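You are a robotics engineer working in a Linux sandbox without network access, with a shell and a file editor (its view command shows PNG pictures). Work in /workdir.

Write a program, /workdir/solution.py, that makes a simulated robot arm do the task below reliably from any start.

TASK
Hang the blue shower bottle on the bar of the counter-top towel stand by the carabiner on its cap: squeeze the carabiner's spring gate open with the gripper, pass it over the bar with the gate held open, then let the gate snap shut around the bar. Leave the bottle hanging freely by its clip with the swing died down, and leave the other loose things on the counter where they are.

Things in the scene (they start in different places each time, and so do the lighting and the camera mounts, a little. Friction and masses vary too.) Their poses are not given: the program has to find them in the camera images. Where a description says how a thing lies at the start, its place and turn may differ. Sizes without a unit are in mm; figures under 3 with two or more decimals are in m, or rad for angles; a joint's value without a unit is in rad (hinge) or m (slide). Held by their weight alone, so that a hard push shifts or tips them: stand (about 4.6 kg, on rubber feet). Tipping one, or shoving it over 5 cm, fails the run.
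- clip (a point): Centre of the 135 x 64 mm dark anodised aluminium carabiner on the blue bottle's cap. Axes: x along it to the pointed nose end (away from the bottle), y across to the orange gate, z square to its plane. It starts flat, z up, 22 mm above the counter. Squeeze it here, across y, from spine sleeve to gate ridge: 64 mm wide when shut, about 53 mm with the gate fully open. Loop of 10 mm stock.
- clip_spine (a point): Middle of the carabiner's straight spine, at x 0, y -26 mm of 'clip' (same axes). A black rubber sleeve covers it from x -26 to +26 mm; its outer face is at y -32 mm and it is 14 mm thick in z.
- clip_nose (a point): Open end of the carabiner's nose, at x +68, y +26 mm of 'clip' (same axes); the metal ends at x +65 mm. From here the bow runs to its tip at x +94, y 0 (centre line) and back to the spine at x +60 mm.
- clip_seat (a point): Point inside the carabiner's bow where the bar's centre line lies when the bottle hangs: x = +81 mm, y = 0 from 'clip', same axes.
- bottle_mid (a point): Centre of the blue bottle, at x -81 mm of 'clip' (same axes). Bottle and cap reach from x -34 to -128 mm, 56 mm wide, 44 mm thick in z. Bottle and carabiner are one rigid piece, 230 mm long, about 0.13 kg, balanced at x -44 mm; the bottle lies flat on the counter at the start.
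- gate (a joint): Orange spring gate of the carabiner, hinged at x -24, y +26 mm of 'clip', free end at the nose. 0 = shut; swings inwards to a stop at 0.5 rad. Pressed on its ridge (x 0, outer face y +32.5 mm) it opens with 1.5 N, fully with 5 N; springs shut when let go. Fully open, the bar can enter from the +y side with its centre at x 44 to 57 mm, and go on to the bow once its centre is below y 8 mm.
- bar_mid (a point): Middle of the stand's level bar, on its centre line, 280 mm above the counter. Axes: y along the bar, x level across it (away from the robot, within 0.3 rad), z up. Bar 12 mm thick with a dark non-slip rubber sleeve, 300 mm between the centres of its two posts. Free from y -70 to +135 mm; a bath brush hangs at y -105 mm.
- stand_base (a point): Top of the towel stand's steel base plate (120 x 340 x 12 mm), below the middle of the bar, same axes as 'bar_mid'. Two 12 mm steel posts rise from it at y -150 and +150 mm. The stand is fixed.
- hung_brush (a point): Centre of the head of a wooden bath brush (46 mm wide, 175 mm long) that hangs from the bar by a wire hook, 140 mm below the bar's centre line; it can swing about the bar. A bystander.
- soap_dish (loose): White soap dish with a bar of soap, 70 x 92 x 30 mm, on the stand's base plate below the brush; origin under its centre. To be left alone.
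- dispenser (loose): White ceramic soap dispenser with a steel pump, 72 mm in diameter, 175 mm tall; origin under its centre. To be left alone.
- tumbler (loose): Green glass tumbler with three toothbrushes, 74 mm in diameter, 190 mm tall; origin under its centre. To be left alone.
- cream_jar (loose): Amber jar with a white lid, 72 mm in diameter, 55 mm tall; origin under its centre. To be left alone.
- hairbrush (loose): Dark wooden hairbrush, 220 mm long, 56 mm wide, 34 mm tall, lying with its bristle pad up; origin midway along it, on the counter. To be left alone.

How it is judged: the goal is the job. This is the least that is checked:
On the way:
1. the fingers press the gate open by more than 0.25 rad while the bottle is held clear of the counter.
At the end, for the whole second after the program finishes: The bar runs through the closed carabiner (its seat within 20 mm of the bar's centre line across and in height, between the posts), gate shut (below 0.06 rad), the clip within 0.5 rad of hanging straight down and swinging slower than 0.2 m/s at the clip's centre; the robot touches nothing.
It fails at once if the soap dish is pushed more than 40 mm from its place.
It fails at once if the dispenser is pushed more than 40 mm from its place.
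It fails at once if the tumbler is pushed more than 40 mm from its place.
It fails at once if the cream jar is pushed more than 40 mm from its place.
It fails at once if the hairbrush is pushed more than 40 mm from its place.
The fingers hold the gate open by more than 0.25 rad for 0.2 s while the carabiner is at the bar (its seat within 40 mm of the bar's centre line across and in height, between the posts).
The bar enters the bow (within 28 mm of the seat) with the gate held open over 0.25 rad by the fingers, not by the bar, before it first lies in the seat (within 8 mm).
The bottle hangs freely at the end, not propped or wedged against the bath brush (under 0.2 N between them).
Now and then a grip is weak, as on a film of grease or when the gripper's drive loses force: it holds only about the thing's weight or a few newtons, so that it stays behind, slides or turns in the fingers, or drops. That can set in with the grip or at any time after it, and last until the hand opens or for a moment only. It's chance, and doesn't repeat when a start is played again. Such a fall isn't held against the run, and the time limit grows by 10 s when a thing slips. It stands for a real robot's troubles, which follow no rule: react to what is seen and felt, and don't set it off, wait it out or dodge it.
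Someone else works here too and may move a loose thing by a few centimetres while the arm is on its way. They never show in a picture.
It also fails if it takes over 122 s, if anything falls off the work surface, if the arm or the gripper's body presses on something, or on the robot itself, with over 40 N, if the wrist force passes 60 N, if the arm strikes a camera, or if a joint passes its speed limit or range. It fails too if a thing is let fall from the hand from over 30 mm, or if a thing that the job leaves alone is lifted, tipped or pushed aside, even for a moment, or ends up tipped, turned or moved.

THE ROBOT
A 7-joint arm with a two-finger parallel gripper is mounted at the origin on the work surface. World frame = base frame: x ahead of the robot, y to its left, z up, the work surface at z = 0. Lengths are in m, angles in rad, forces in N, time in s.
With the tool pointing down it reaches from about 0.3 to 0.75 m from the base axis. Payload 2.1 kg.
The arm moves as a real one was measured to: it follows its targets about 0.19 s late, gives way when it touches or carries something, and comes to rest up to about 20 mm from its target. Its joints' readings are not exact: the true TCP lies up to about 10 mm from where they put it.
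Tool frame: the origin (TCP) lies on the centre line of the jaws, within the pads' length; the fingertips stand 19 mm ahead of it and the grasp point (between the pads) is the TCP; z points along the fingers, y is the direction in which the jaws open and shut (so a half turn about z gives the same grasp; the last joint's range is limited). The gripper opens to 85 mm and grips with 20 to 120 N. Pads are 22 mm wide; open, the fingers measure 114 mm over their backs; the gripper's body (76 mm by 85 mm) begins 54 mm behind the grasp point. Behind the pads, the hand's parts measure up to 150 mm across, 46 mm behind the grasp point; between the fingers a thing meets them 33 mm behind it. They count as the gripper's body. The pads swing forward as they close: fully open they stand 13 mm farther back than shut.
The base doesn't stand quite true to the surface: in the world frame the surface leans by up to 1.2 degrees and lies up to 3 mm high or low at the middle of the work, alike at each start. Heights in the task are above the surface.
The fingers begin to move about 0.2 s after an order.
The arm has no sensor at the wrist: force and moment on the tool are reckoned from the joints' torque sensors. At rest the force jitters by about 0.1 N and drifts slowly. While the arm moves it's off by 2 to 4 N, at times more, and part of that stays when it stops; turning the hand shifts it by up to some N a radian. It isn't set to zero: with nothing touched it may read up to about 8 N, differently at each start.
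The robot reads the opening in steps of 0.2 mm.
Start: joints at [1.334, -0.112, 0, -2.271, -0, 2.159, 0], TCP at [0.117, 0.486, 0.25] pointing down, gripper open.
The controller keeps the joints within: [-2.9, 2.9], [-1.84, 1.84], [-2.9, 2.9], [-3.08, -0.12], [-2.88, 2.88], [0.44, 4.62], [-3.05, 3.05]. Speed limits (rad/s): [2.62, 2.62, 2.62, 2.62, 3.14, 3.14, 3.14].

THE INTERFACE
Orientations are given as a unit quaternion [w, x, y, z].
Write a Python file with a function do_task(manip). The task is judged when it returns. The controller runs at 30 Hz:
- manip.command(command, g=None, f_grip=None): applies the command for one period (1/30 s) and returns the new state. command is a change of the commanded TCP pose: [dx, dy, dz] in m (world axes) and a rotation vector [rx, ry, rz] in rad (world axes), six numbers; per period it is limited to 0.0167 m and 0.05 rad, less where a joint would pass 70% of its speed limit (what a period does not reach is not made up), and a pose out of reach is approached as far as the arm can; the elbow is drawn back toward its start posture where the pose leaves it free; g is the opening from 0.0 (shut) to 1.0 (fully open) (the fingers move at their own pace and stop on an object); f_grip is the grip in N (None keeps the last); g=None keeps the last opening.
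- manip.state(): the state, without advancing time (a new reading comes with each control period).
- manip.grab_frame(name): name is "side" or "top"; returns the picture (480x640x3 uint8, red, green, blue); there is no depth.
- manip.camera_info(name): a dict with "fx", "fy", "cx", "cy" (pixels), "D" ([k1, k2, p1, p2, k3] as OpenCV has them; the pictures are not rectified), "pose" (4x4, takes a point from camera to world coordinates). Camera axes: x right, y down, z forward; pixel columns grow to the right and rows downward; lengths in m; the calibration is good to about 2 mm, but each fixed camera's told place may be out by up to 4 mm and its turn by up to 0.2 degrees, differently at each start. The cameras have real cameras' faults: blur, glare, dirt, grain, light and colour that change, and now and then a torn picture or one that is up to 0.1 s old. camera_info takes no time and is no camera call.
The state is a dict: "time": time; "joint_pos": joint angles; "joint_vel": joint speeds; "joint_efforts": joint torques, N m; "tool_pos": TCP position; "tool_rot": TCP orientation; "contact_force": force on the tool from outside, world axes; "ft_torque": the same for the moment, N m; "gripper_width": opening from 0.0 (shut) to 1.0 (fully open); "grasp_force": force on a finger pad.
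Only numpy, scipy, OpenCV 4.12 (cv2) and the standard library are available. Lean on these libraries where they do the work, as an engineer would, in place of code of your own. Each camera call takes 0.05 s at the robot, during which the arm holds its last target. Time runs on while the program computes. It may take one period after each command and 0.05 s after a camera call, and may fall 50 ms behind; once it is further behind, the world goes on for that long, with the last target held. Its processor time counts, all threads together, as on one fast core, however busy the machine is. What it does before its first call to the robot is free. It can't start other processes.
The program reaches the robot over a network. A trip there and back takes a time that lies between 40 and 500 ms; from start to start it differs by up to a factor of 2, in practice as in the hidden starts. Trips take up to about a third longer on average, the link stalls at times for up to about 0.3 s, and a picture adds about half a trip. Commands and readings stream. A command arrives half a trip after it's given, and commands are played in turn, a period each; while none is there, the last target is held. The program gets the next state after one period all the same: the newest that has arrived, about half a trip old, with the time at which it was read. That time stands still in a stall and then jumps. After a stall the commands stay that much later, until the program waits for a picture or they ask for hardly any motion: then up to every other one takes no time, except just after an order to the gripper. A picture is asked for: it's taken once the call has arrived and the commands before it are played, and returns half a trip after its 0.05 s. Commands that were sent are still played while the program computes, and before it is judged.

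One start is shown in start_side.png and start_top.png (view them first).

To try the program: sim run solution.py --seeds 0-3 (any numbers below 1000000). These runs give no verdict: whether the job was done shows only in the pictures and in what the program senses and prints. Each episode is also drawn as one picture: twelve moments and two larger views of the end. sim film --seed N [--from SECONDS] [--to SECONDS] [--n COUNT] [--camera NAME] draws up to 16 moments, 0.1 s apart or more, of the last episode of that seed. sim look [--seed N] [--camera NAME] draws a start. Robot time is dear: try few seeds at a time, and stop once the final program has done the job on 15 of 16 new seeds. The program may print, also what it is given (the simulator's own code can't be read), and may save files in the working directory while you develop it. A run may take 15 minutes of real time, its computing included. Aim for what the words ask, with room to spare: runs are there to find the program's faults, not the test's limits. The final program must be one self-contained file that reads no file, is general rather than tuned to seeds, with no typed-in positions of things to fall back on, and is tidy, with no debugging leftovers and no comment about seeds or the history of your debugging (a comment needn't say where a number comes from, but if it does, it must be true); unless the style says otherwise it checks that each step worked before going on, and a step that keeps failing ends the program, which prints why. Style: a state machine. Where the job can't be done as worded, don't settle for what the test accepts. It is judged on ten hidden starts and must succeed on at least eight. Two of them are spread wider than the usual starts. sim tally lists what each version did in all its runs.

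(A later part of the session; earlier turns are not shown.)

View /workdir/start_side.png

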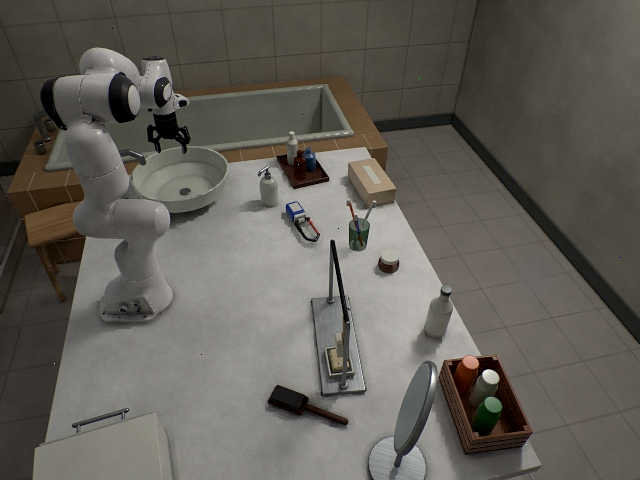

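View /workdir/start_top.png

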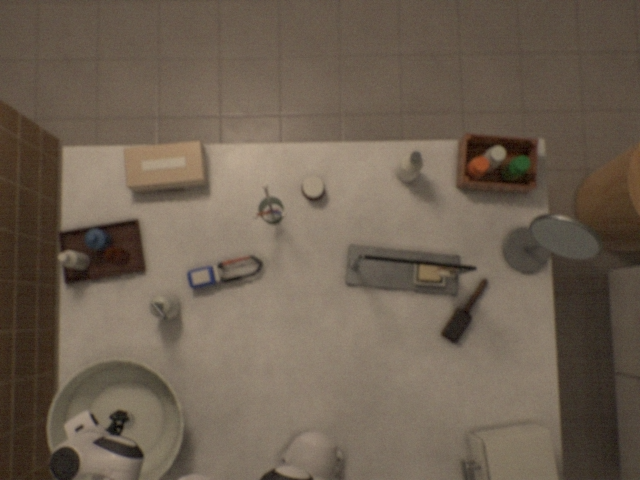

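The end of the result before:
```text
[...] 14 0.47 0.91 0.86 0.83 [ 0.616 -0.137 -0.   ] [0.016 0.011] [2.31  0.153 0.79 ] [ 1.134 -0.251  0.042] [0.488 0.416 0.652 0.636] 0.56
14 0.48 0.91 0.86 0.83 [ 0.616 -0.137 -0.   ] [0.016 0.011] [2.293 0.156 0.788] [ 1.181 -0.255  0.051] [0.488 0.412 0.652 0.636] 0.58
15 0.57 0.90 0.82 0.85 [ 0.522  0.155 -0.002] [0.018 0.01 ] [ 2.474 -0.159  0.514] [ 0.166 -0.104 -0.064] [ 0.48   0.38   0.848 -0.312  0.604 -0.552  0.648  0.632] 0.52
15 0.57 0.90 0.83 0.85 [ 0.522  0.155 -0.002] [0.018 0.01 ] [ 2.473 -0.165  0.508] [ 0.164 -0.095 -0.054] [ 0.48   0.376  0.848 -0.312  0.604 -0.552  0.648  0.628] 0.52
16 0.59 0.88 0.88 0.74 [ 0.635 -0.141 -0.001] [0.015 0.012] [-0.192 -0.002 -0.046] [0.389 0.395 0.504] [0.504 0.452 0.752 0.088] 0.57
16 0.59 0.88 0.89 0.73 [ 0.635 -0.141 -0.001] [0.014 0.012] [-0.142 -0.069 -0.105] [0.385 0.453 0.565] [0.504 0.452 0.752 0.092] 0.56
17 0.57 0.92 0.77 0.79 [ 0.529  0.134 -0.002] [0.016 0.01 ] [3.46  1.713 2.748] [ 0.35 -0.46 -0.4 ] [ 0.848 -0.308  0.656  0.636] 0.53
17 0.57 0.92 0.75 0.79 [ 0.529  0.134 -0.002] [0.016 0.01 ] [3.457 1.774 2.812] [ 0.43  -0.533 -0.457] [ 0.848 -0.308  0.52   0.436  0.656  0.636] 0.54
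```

```bash
cd /workdir; python3 - <<'E'
import pickle,numpy as np,cv2
D=pickle.load(open("data/11.pkl","rb")); E=pickle.load(open("data/14.pkl","rb"))
cv2.imwrite("pics/z2.png",np.vstack([np.hstack(D["top"]+[(128+2*(D["top"][0].astype(int)-D["top"][1])).clip(0,255).astype(np.uint8)]),np.hstack(D["side"]+[(128+2*(D["side"][0].astype(int)-D["side"][1])).clip(0,255).astype(np.uint8)])])[...,::-1])
E
```

View /workdir/pics/z2.png

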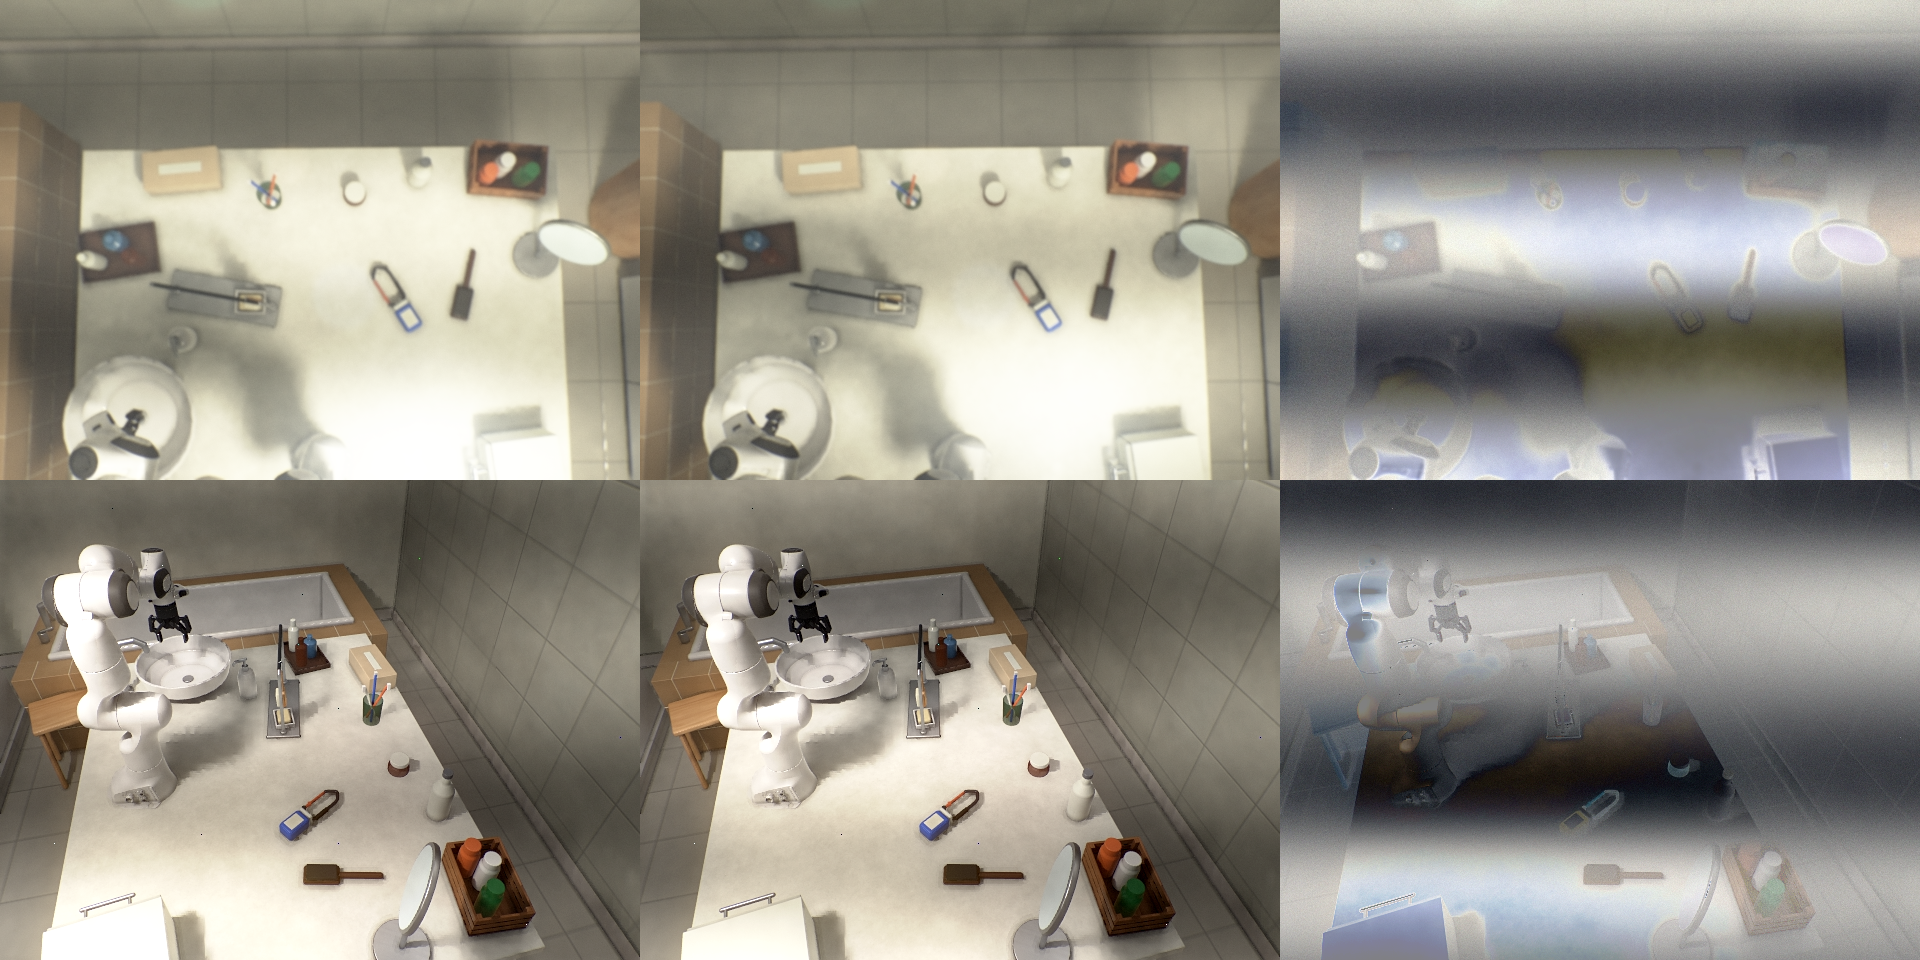

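```bash
cd /workdir; python3 - <<'E'
s=open("solution.py").read()
s=s.replace('''    blue = cv2.GaussianBlur(top.on_plane(top.image[..., BLUE], raised(COUNTER, .03), xs, ys), (0, 0), 6)
    steps = np.arange(-3, 4) * .004
''','''    blue = top.on_plane(detail(top.image[..., BLUE], 6).clip(.04), raised(COUNTER, .03), xs, ys)
    blue = cv2.GaussianBlur(blue - .04, (0, 0), 8) + 1e-9 * xs.astype(np.float32)
    steps = np.arange(-4, 5) * .004
''')
s=s.replace('''    blue = cv2.GaussianBlur(blue - .04, (0, 0), 8) + 1e-9 * xs.astype(np.float32)
''','''    blue = cv2.GaussianBlur(blue - .04, (0, 0), 8)
''')
s=s.replace('''    cells = np.argwhere(score == cv2.dilate(score, np.ones((spacing, spacing))))
    return sorted(cells, key=lambda cell: -score[tuple(cell)])[:count]''','''    cells = np.argwhere(score == cv2.dilate(score, np.ones((spacing, spacing))))
    return list(cells[np.argsort(-score[tuple(cells.T)])[:count]])''')
s=s.replace('''    busy = at(side, soft(np.abs(detail(soft(light[0], .8), 2)), 2), 0, -.03, .05)
''','''    busy = np.abs(detail(soft(light[0], .8), 2)) * ~side.camera.mask(hidden, grow=3)
    busy = at(side, soft(busy, 2), 0, -.03, .05)
''')
s=s.replace('''    green = -sum(at(view, soft(view.image[..., ORANGE], 3), 0, 0, .04) for view in views).clip(-.15, 0)
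''','''    green = sum(at(view, soft(-view.image[..., ORANGE] - view.image[..., BLUE], 3), 0, 0, .04).clip(-.1, .1)
                for view in views)
''')
s=s.replace("round_thing + 20 * green","round_thing + 12 * green")
s=s.replace("def find_uprights(views, hidden):","def find_uprights(views, hidden):")
s=s.replace("xs, ys = np.arange(.2, .85, .004), np.arange(-.6, .7, .004)","xs, ys = np.arange(.2, .82, .004), np.arange(-.6, .7, .004)")
s=s.replace("peaks(dispenser, 21, 3) if dispenser[tuple(cell)] > dispenser.max() - .4]","peaks(dispenser, 21, 3) if dispenser[tuple(cell)] > dispenser.max() - .5]")
open("solution.py","w").write(s)
E
python3 t_survey.py | cut -c1-24,100-
cat > t_hand.py <<'E'
from dev import *
L=pickle.load(open("logs/e1.pkl","rb")); Fr=L["frames"]
cams=[Camera(c,L["info"][c]) for c in("side","top")]
V=[View(c,Fr[i][1]) for i,c in enumerate(cams)]
S=spot_stand(V[1]); hid=placed(S,STAND[2:]+BRUSH)
B,sc=spot_bottle(V[1],hid); B,ex=fit_bottle(V[1:],B,hid); align_side_camera(V[0],B,hid); S,_=fit_stand(V,S); hid=placed(S,STAND[2:]+BRUSH)
for v in V: v.camera.backdrop=cv2.merge([cv2.inpaint(c*100,np.uint8(v.camera.mask(placed(B,bottle_parts()),grow=4)),3,cv2.INPAINT_NS)/100 for c in cv2.split(v.image)])
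out=[]
for k in range(2,len(Fr),2):
    V=[View(c,Fr[k+i][1]) for i,c in enumerate(cams)]; s=Fr[k+1][2]; T=tp(s); w=s["gripper_width"]*.085
    F=link_frames(s["joint_pos"])[0]; arm=[("arm",apply(F[l],p),r) for l,p,r in ARM_SOLIDS]
    t=time.process_time()
    if k<6:
        B2,sc=spot_bottle_near(V,B,hid+arm+placed(T,hand_parts(w))); B2,ex=fit_bottle(V,B2,hid+arm+placed(T,hand_parts(w)))
        d,e=fit_hand(V,T,w,hid+placed(B2,bottle_parts())); print(k,sc,ex,pose_error(B2,B),d*1000,e,time.process_time()-t)
        parts=placed(pose(pos=d)@T,hand_parts(w)+WRIST_CAP)+placed(B2,bottle_parts())
    else:
        for tu in (0,1):
            G=nominal_grip(0,tu,False,w)
            if (T@G)[:3,0]@B[:3,0]>0 and k==6: TU=tu
        G=nominal_grip(0,TU,False,w)
        d,G2,sc=fit_held(V,T,w,G,hid+arm[:-2]); print(k,d*1000,pose_error(inv(G)@G2,np.eye(4))*1000,sc,time.process_time()-t)
        parts=placed(pose(pos=d)@T,hand_parts(w)+placed(G2,bottle_parts(.5)))
    out+=[overlay(c,Fr[k+i][1],parts,4,120,T[:3,3]+[0,0,.02]) for i,c in enumerate(cams)]
sheet(out,4)
sheet([overlay(c,Fr[k+i][1],[("arm",apply(link_frames(Fr[k+1][2]["joint_pos"])[0,l],p),r) for l,p,r in ARM_SOLIDS+hand_solids(.032)],2,340) for k in(2,10,16) for i,c in enumerate(cams)],3,"pics/z2.png")
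E
python3 t_hand.py
```

View /workdir/pics/z.png

View /workdir/pics/z2.png

```text
Traceback (most recent call last):
  File "/workdir/t_survey.py", line 10, in <module>
    B,sc=spot_bottle(V[1],hid); B,ex=fit_bottle(V[1:],B,hid); ex2=align_side_camera(V[0],B,hid); P1=V[0].camera.pose.copy()
         ~~~~~~~~~~~^^^^^^^^^^
  File "/workdir/solution.py", line 448, in spot_bottle
    scores = bottle_scores([top], poses, hidden)[0]
             ~~~~~~~~~~~~~^^^^^^^^^^^^^^^^^^^^^^
  File "/workdir/solution.py", line 390, in bottle_scores
    score = score + weight * cv2.remap(image[..., channel], uv, None, cv2.INTER_LINEAR).mean(1)
                             ~~~~~~~~~^^^^^^^^^^^^^^^^^^^^^^^^^^^^^^^^^^^^^^^^^^^^^^^^^
cv2.error: OpenCV(4.12.0) /io/opencv/modules/imgproc/src/imgwarp.cpp:1713: error: (-215:Assertion failed) dst.cols < SHRT_MAX && dst.rows < SHRT_MAX && src.cols < SHRT_MAX && src.rows < SHRT_MAX in function 'remap'

Traceback (most recent call last):
  File "/workdir/t_hand.py", line 6, in <module>
    B,sc=spot_bottle(V[1],hid); B,ex=fit_bottle(V[1:],B,hid); align_side_camera(V[0],B,hid); S,_=fit_stand(V,S); hid=placed(S,STAND[2:]+BRUSH)
         ~~~~~~~~~~~^^^^^^^^^^
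  File "/workdir/solution.py", line 448, in spot_bottle
    scores = bottle_scores([top], poses, hidden)[0]
             ~~~~~~~~~~~~~^^^^^^^^^^^^^^^^^^^^^^
  File "/workdir/solution.py", line 390, in bottle_scores
    score = score + weight * cv2.remap(image[..., channel], uv, None, cv2.INTER_LINEAR).mean(1)
                             ~~~~~~~~~^^^^^^^^^^^^^^^^^^^^^^^^^^^^^^^^^^^^^^^^^^^^^^^^^
cv2.error: OpenCV(4.12.0) /io/opencv/modules/imgproc/src/imgwarp.cpp:1713: error: (-215:Assertion failed) dst.cols < SHRT_MAX && dst.rows < SHRT_MAX && src.cols < SHRT_MAX && src.rows < SHRT_MAX in function 'remap'
```

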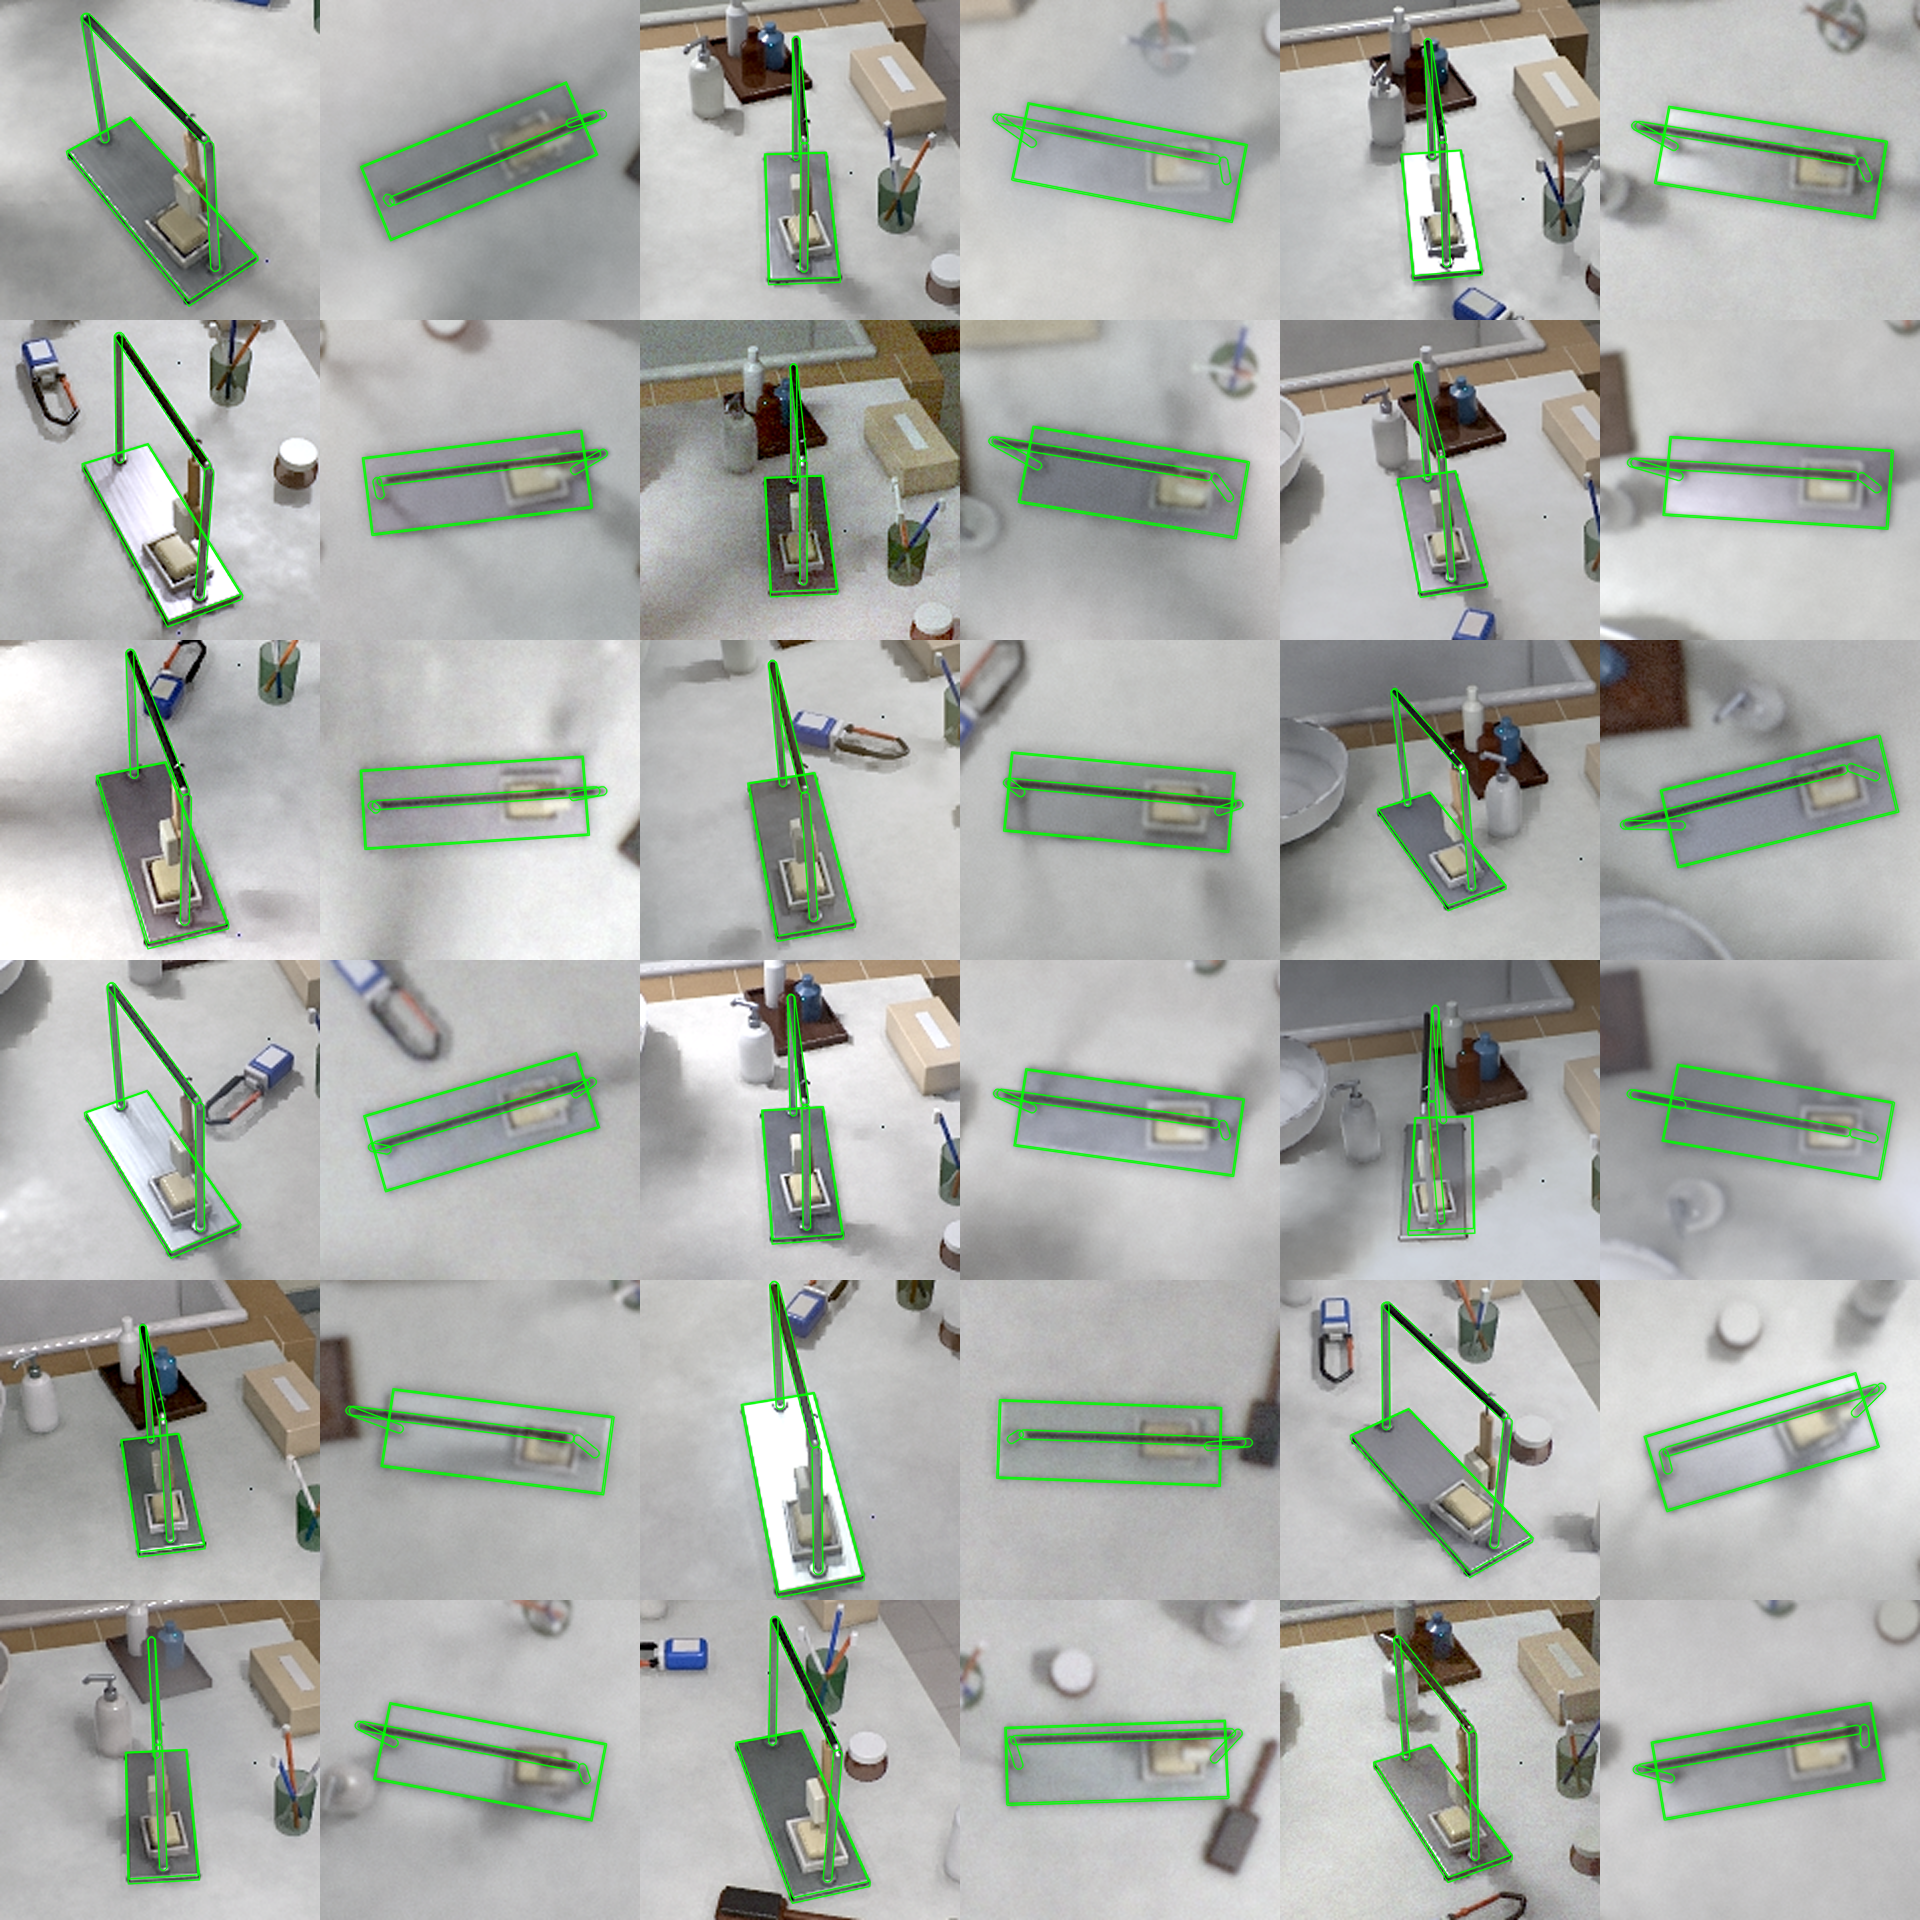

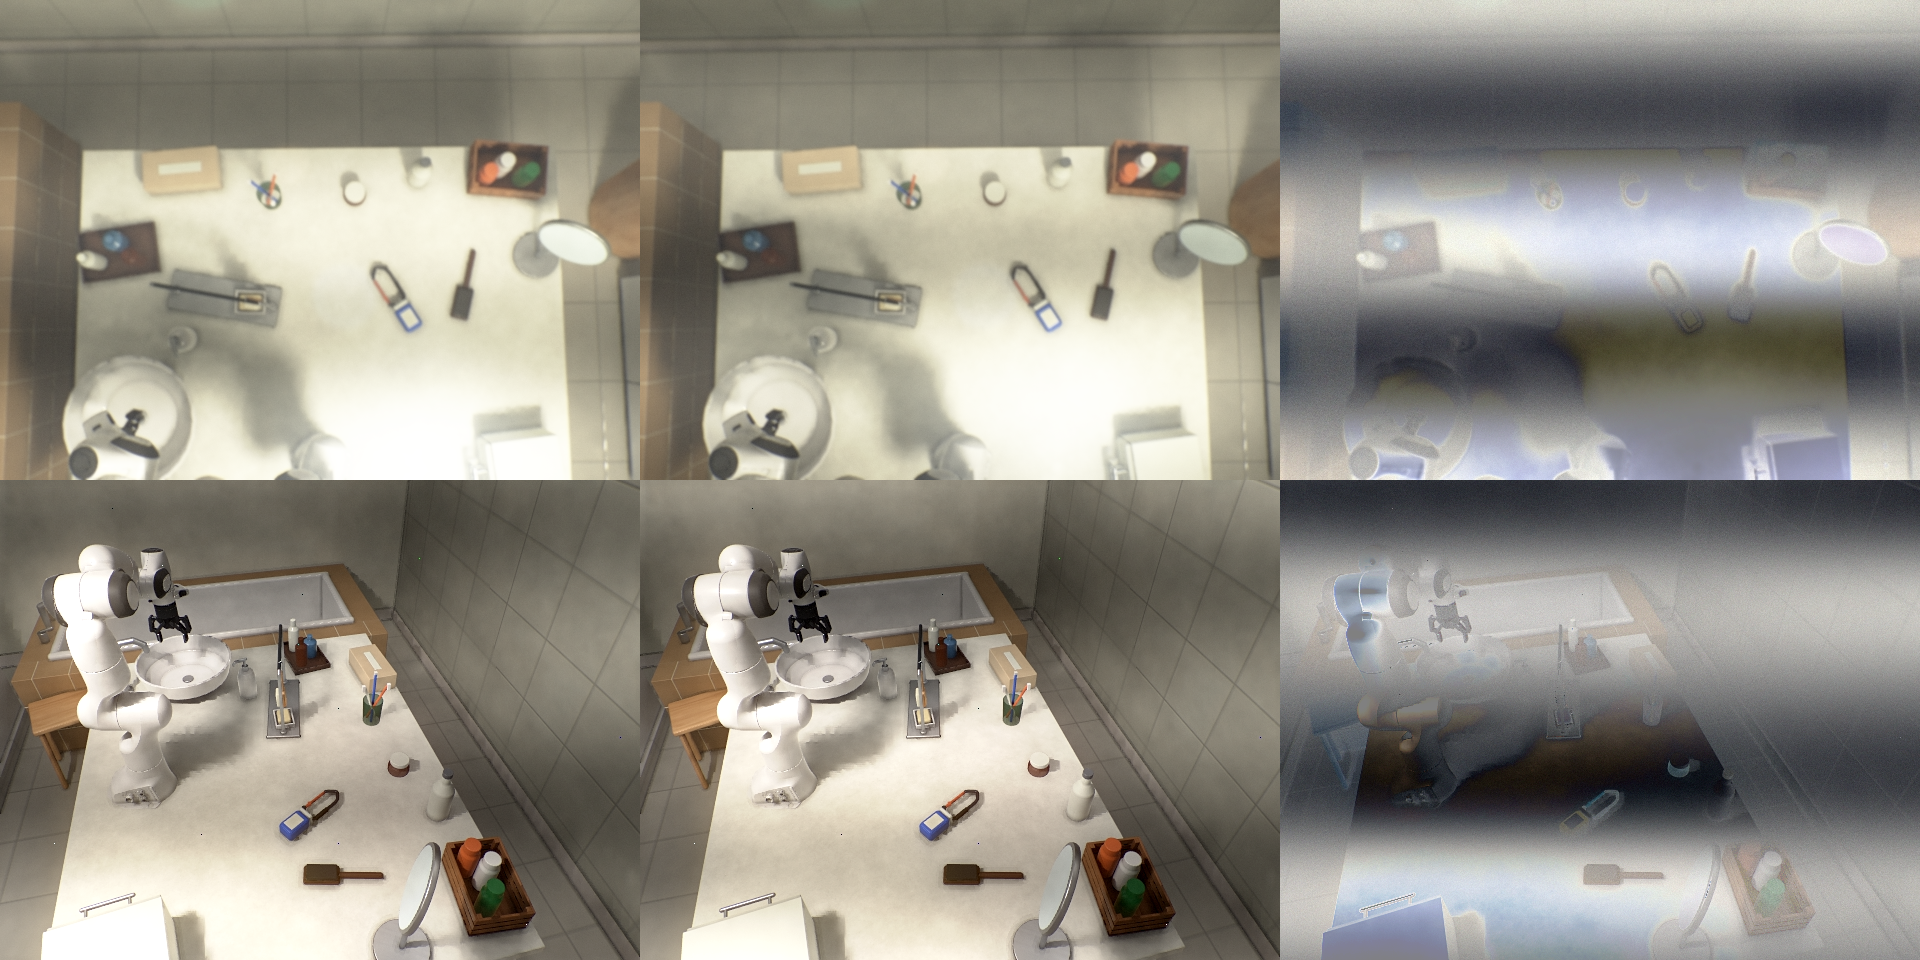

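```bash
cd /workdir; export OMP_NUM_THREADS=1 OPENBLAS_NUM_THREADS=1; python3 - <<'E'
s=open("solution.py").read()
s=s.replace("import uniform_filter1d","import map_coordinates, uniform_filter1d")
s=s.replace('''            uv = np.float32(view.camera.project(apply(poses, points)))
            score = score + weight * cv2.remap(image[..., channel], uv, None, cv2.INTER_LINEAR).mean(1)''','''            rows_columns = view.camera.project(apply(poses, points)).T[::-1]
            score = score + weight * map_coordinates(image[..., channel], rows_columns, order=1).mean(0)''')
open("solution.py","w").write(s)
E
python3 t_survey.py | sed 's/\[.*\] \[/[/' ; python3 t_hand.py
```

```text
0 0.54 0.90 0.89 0.78 [0.496 0.468 0.58  0.56 ] 1.01
0 0.54 0.89 0.88 0.78 [0.496 0.468 0.58  0.556] 0.92
1 0.60 0.92 0.87 0.74 [0.492 0.488 0.76  0.068] 0.75
1 0.60 0.92 0.87 0.73 [0.492 0.488 0.76  0.068] 0.7
2 0.57 0.87 0.81 0.76 [0.524 0.464 0.768 0.088] 0.75
2 0.57 0.88 0.81 0.76 [0.516 0.428 0.768 0.088] 0.69
3 0.49 0.81 0.64 0.76 [0.536 0.424 0.764 0.112] 0.79
3 0.49 0.81 0.63 0.76 [0.536 0.428 0.764 0.112] 0.8
4 0.47 0.82 0.65 0.78 [0.524 0.476 0.524 0.476] 0.67
4 0.48 0.82 0.66 0.78 [0.524 0.472 0.524 0.476] 0.68
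5 0.58 0.93 0.78 0.70 [0.472 0.52  0.764 0.068] 0.73
5 0.58 0.93 0.78 0.71 [0.472 0.5   0.764 0.068] 0.71
6 0.57 0.88 0.81 0.76 [0.528 0.46  0.74  0.14 ] 0.66
6 0.58 0.88 0.81 0.76 [0.524 0.46  0.744 0.14 ] 0.69
7 0.54 0.89 0.82 0.75 [0.464 0.472 0.404 0.524 0.76  0.164 0.816 0.116] 0.68
7 0.54 0.89 0.83 0.75 [0.464 0.472 0.404 0.524 0.76  0.16  0.816 0.116] 0.73
8 0.50 0.83 0.87 0.85 [0.592 0.376 0.78  0.14 ] 0.7
8 0.50 0.82 0.87 0.85 [0.592 0.376 0.78  0.14 ] 0.64
9 0.53 0.83 0.83 0.82 [0.532 0.472 0.8   0.06 ] 0.74
9 0.52 0.85 0.83 0.83 [0.532 0.472 0.8   0.06 ] 0.72
10 0.59 0.94 0.86 0.75 [0.508 0.428 0.796 0.02 ] 0.67
10 0.59 0.94 0.86 0.75 [0.508 0.428 0.796 0.02 ] 0.61
11 0.50 0.93 0.82 0.81 [0.344 0.396 0.776 0.144] 0.7
11 0.48 0.92 0.82 0.81 [0.344 0.396 0.772 0.144] 0.68
12 0.59 0.92 0.84 0.75 [0.376 0.572 0.792 0.068] 0.72
12 0.58 0.92 0.83 0.75 [0.376 0.572 0.792 0.068] 0.72
13 0.55 0.91 0.76 0.64 [0.492 0.412 0.756 0.088] 0.85
13 0.55 0.90 0.75 0.63 [0.492 0.412 0.756 0.088] 0.84
14 0.52 0.91 0.86 0.83 [0.488 0.416 0.784 0.164] 0.8
14 0.53 0.91 0.86 0.83 [0.488 0.412 0.784 0.164] 0.78
15 0.57 0.90 0.82 0.85 [ 0.48   0.38   0.604 -0.552  0.424  0.196  0.744  0.068] 0.75
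15 0.57 0.90 0.83 0.85 [ 0.48   0.376  0.604 -0.552  0.428  0.196  0.744  0.068] 0.79
16 0.60 0.88 0.88 0.74 [ 0.504  0.452  0.808 -0.56 ] 0.79
16 0.59 0.88 0.89 0.73 [0.504 0.452 0.652 0.54 ] 0.75
17 0.57 0.92 0.77 0.79 [0.52  0.436 0.78  0.12 ] 0.78
17 0.57 0.92 0.75 0.79 [0.52  0.436 0.78  0.12 ] 0.75
2 0.74635065 0.8050223511655618 [-0.012  0.022  0.     0.    -0.     0.003] [-3.625 -3.481 -0.263] 0.3047894611354204 0.2650531890000001
4 0.66437674 0.7846257505055275 [-0.012  0.022 -0.     0.     0.     0.004] [-4.37  -4.501 -0.035] 0.40843818942116494 0.32737543999999974
6 [-2.893 -3.372  0.161] [ -70.406   -0.073  -40.968   -6.598 -741.59     1.809] 0.33516592 0.48171688999999995
8 [-2.793 -2.289 -0.039] [ -55.705    0.055  -57.194   -3.032 -595.481   17.973] 0.35109314 0.77962117
10 [-1.958  3.369 -0.671] [-25.981  -0.712 -11.848  70.446  61.605  17.419] 1.1545448 0.8605590799999998
12 [-4.235  4.377  1.985] [-24.382   0.059 -14.462  80.436  65.849  14.051] 0.9654284 0.8876802689999996
14 [-3.052 -2.343  0.235] [-24.636  -1.586  -7.879  64.62   63.212   2.654] 0.9928136 0.9217514900000001
16 [-2.76  -4.92   0.148] [-27.826  -0.872  -5.306  14.22   68.202  -3.513] 0.87807524 0.7866225499999997
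```

View /workdir/pics/z.png

View /workdir/pics/z2.png

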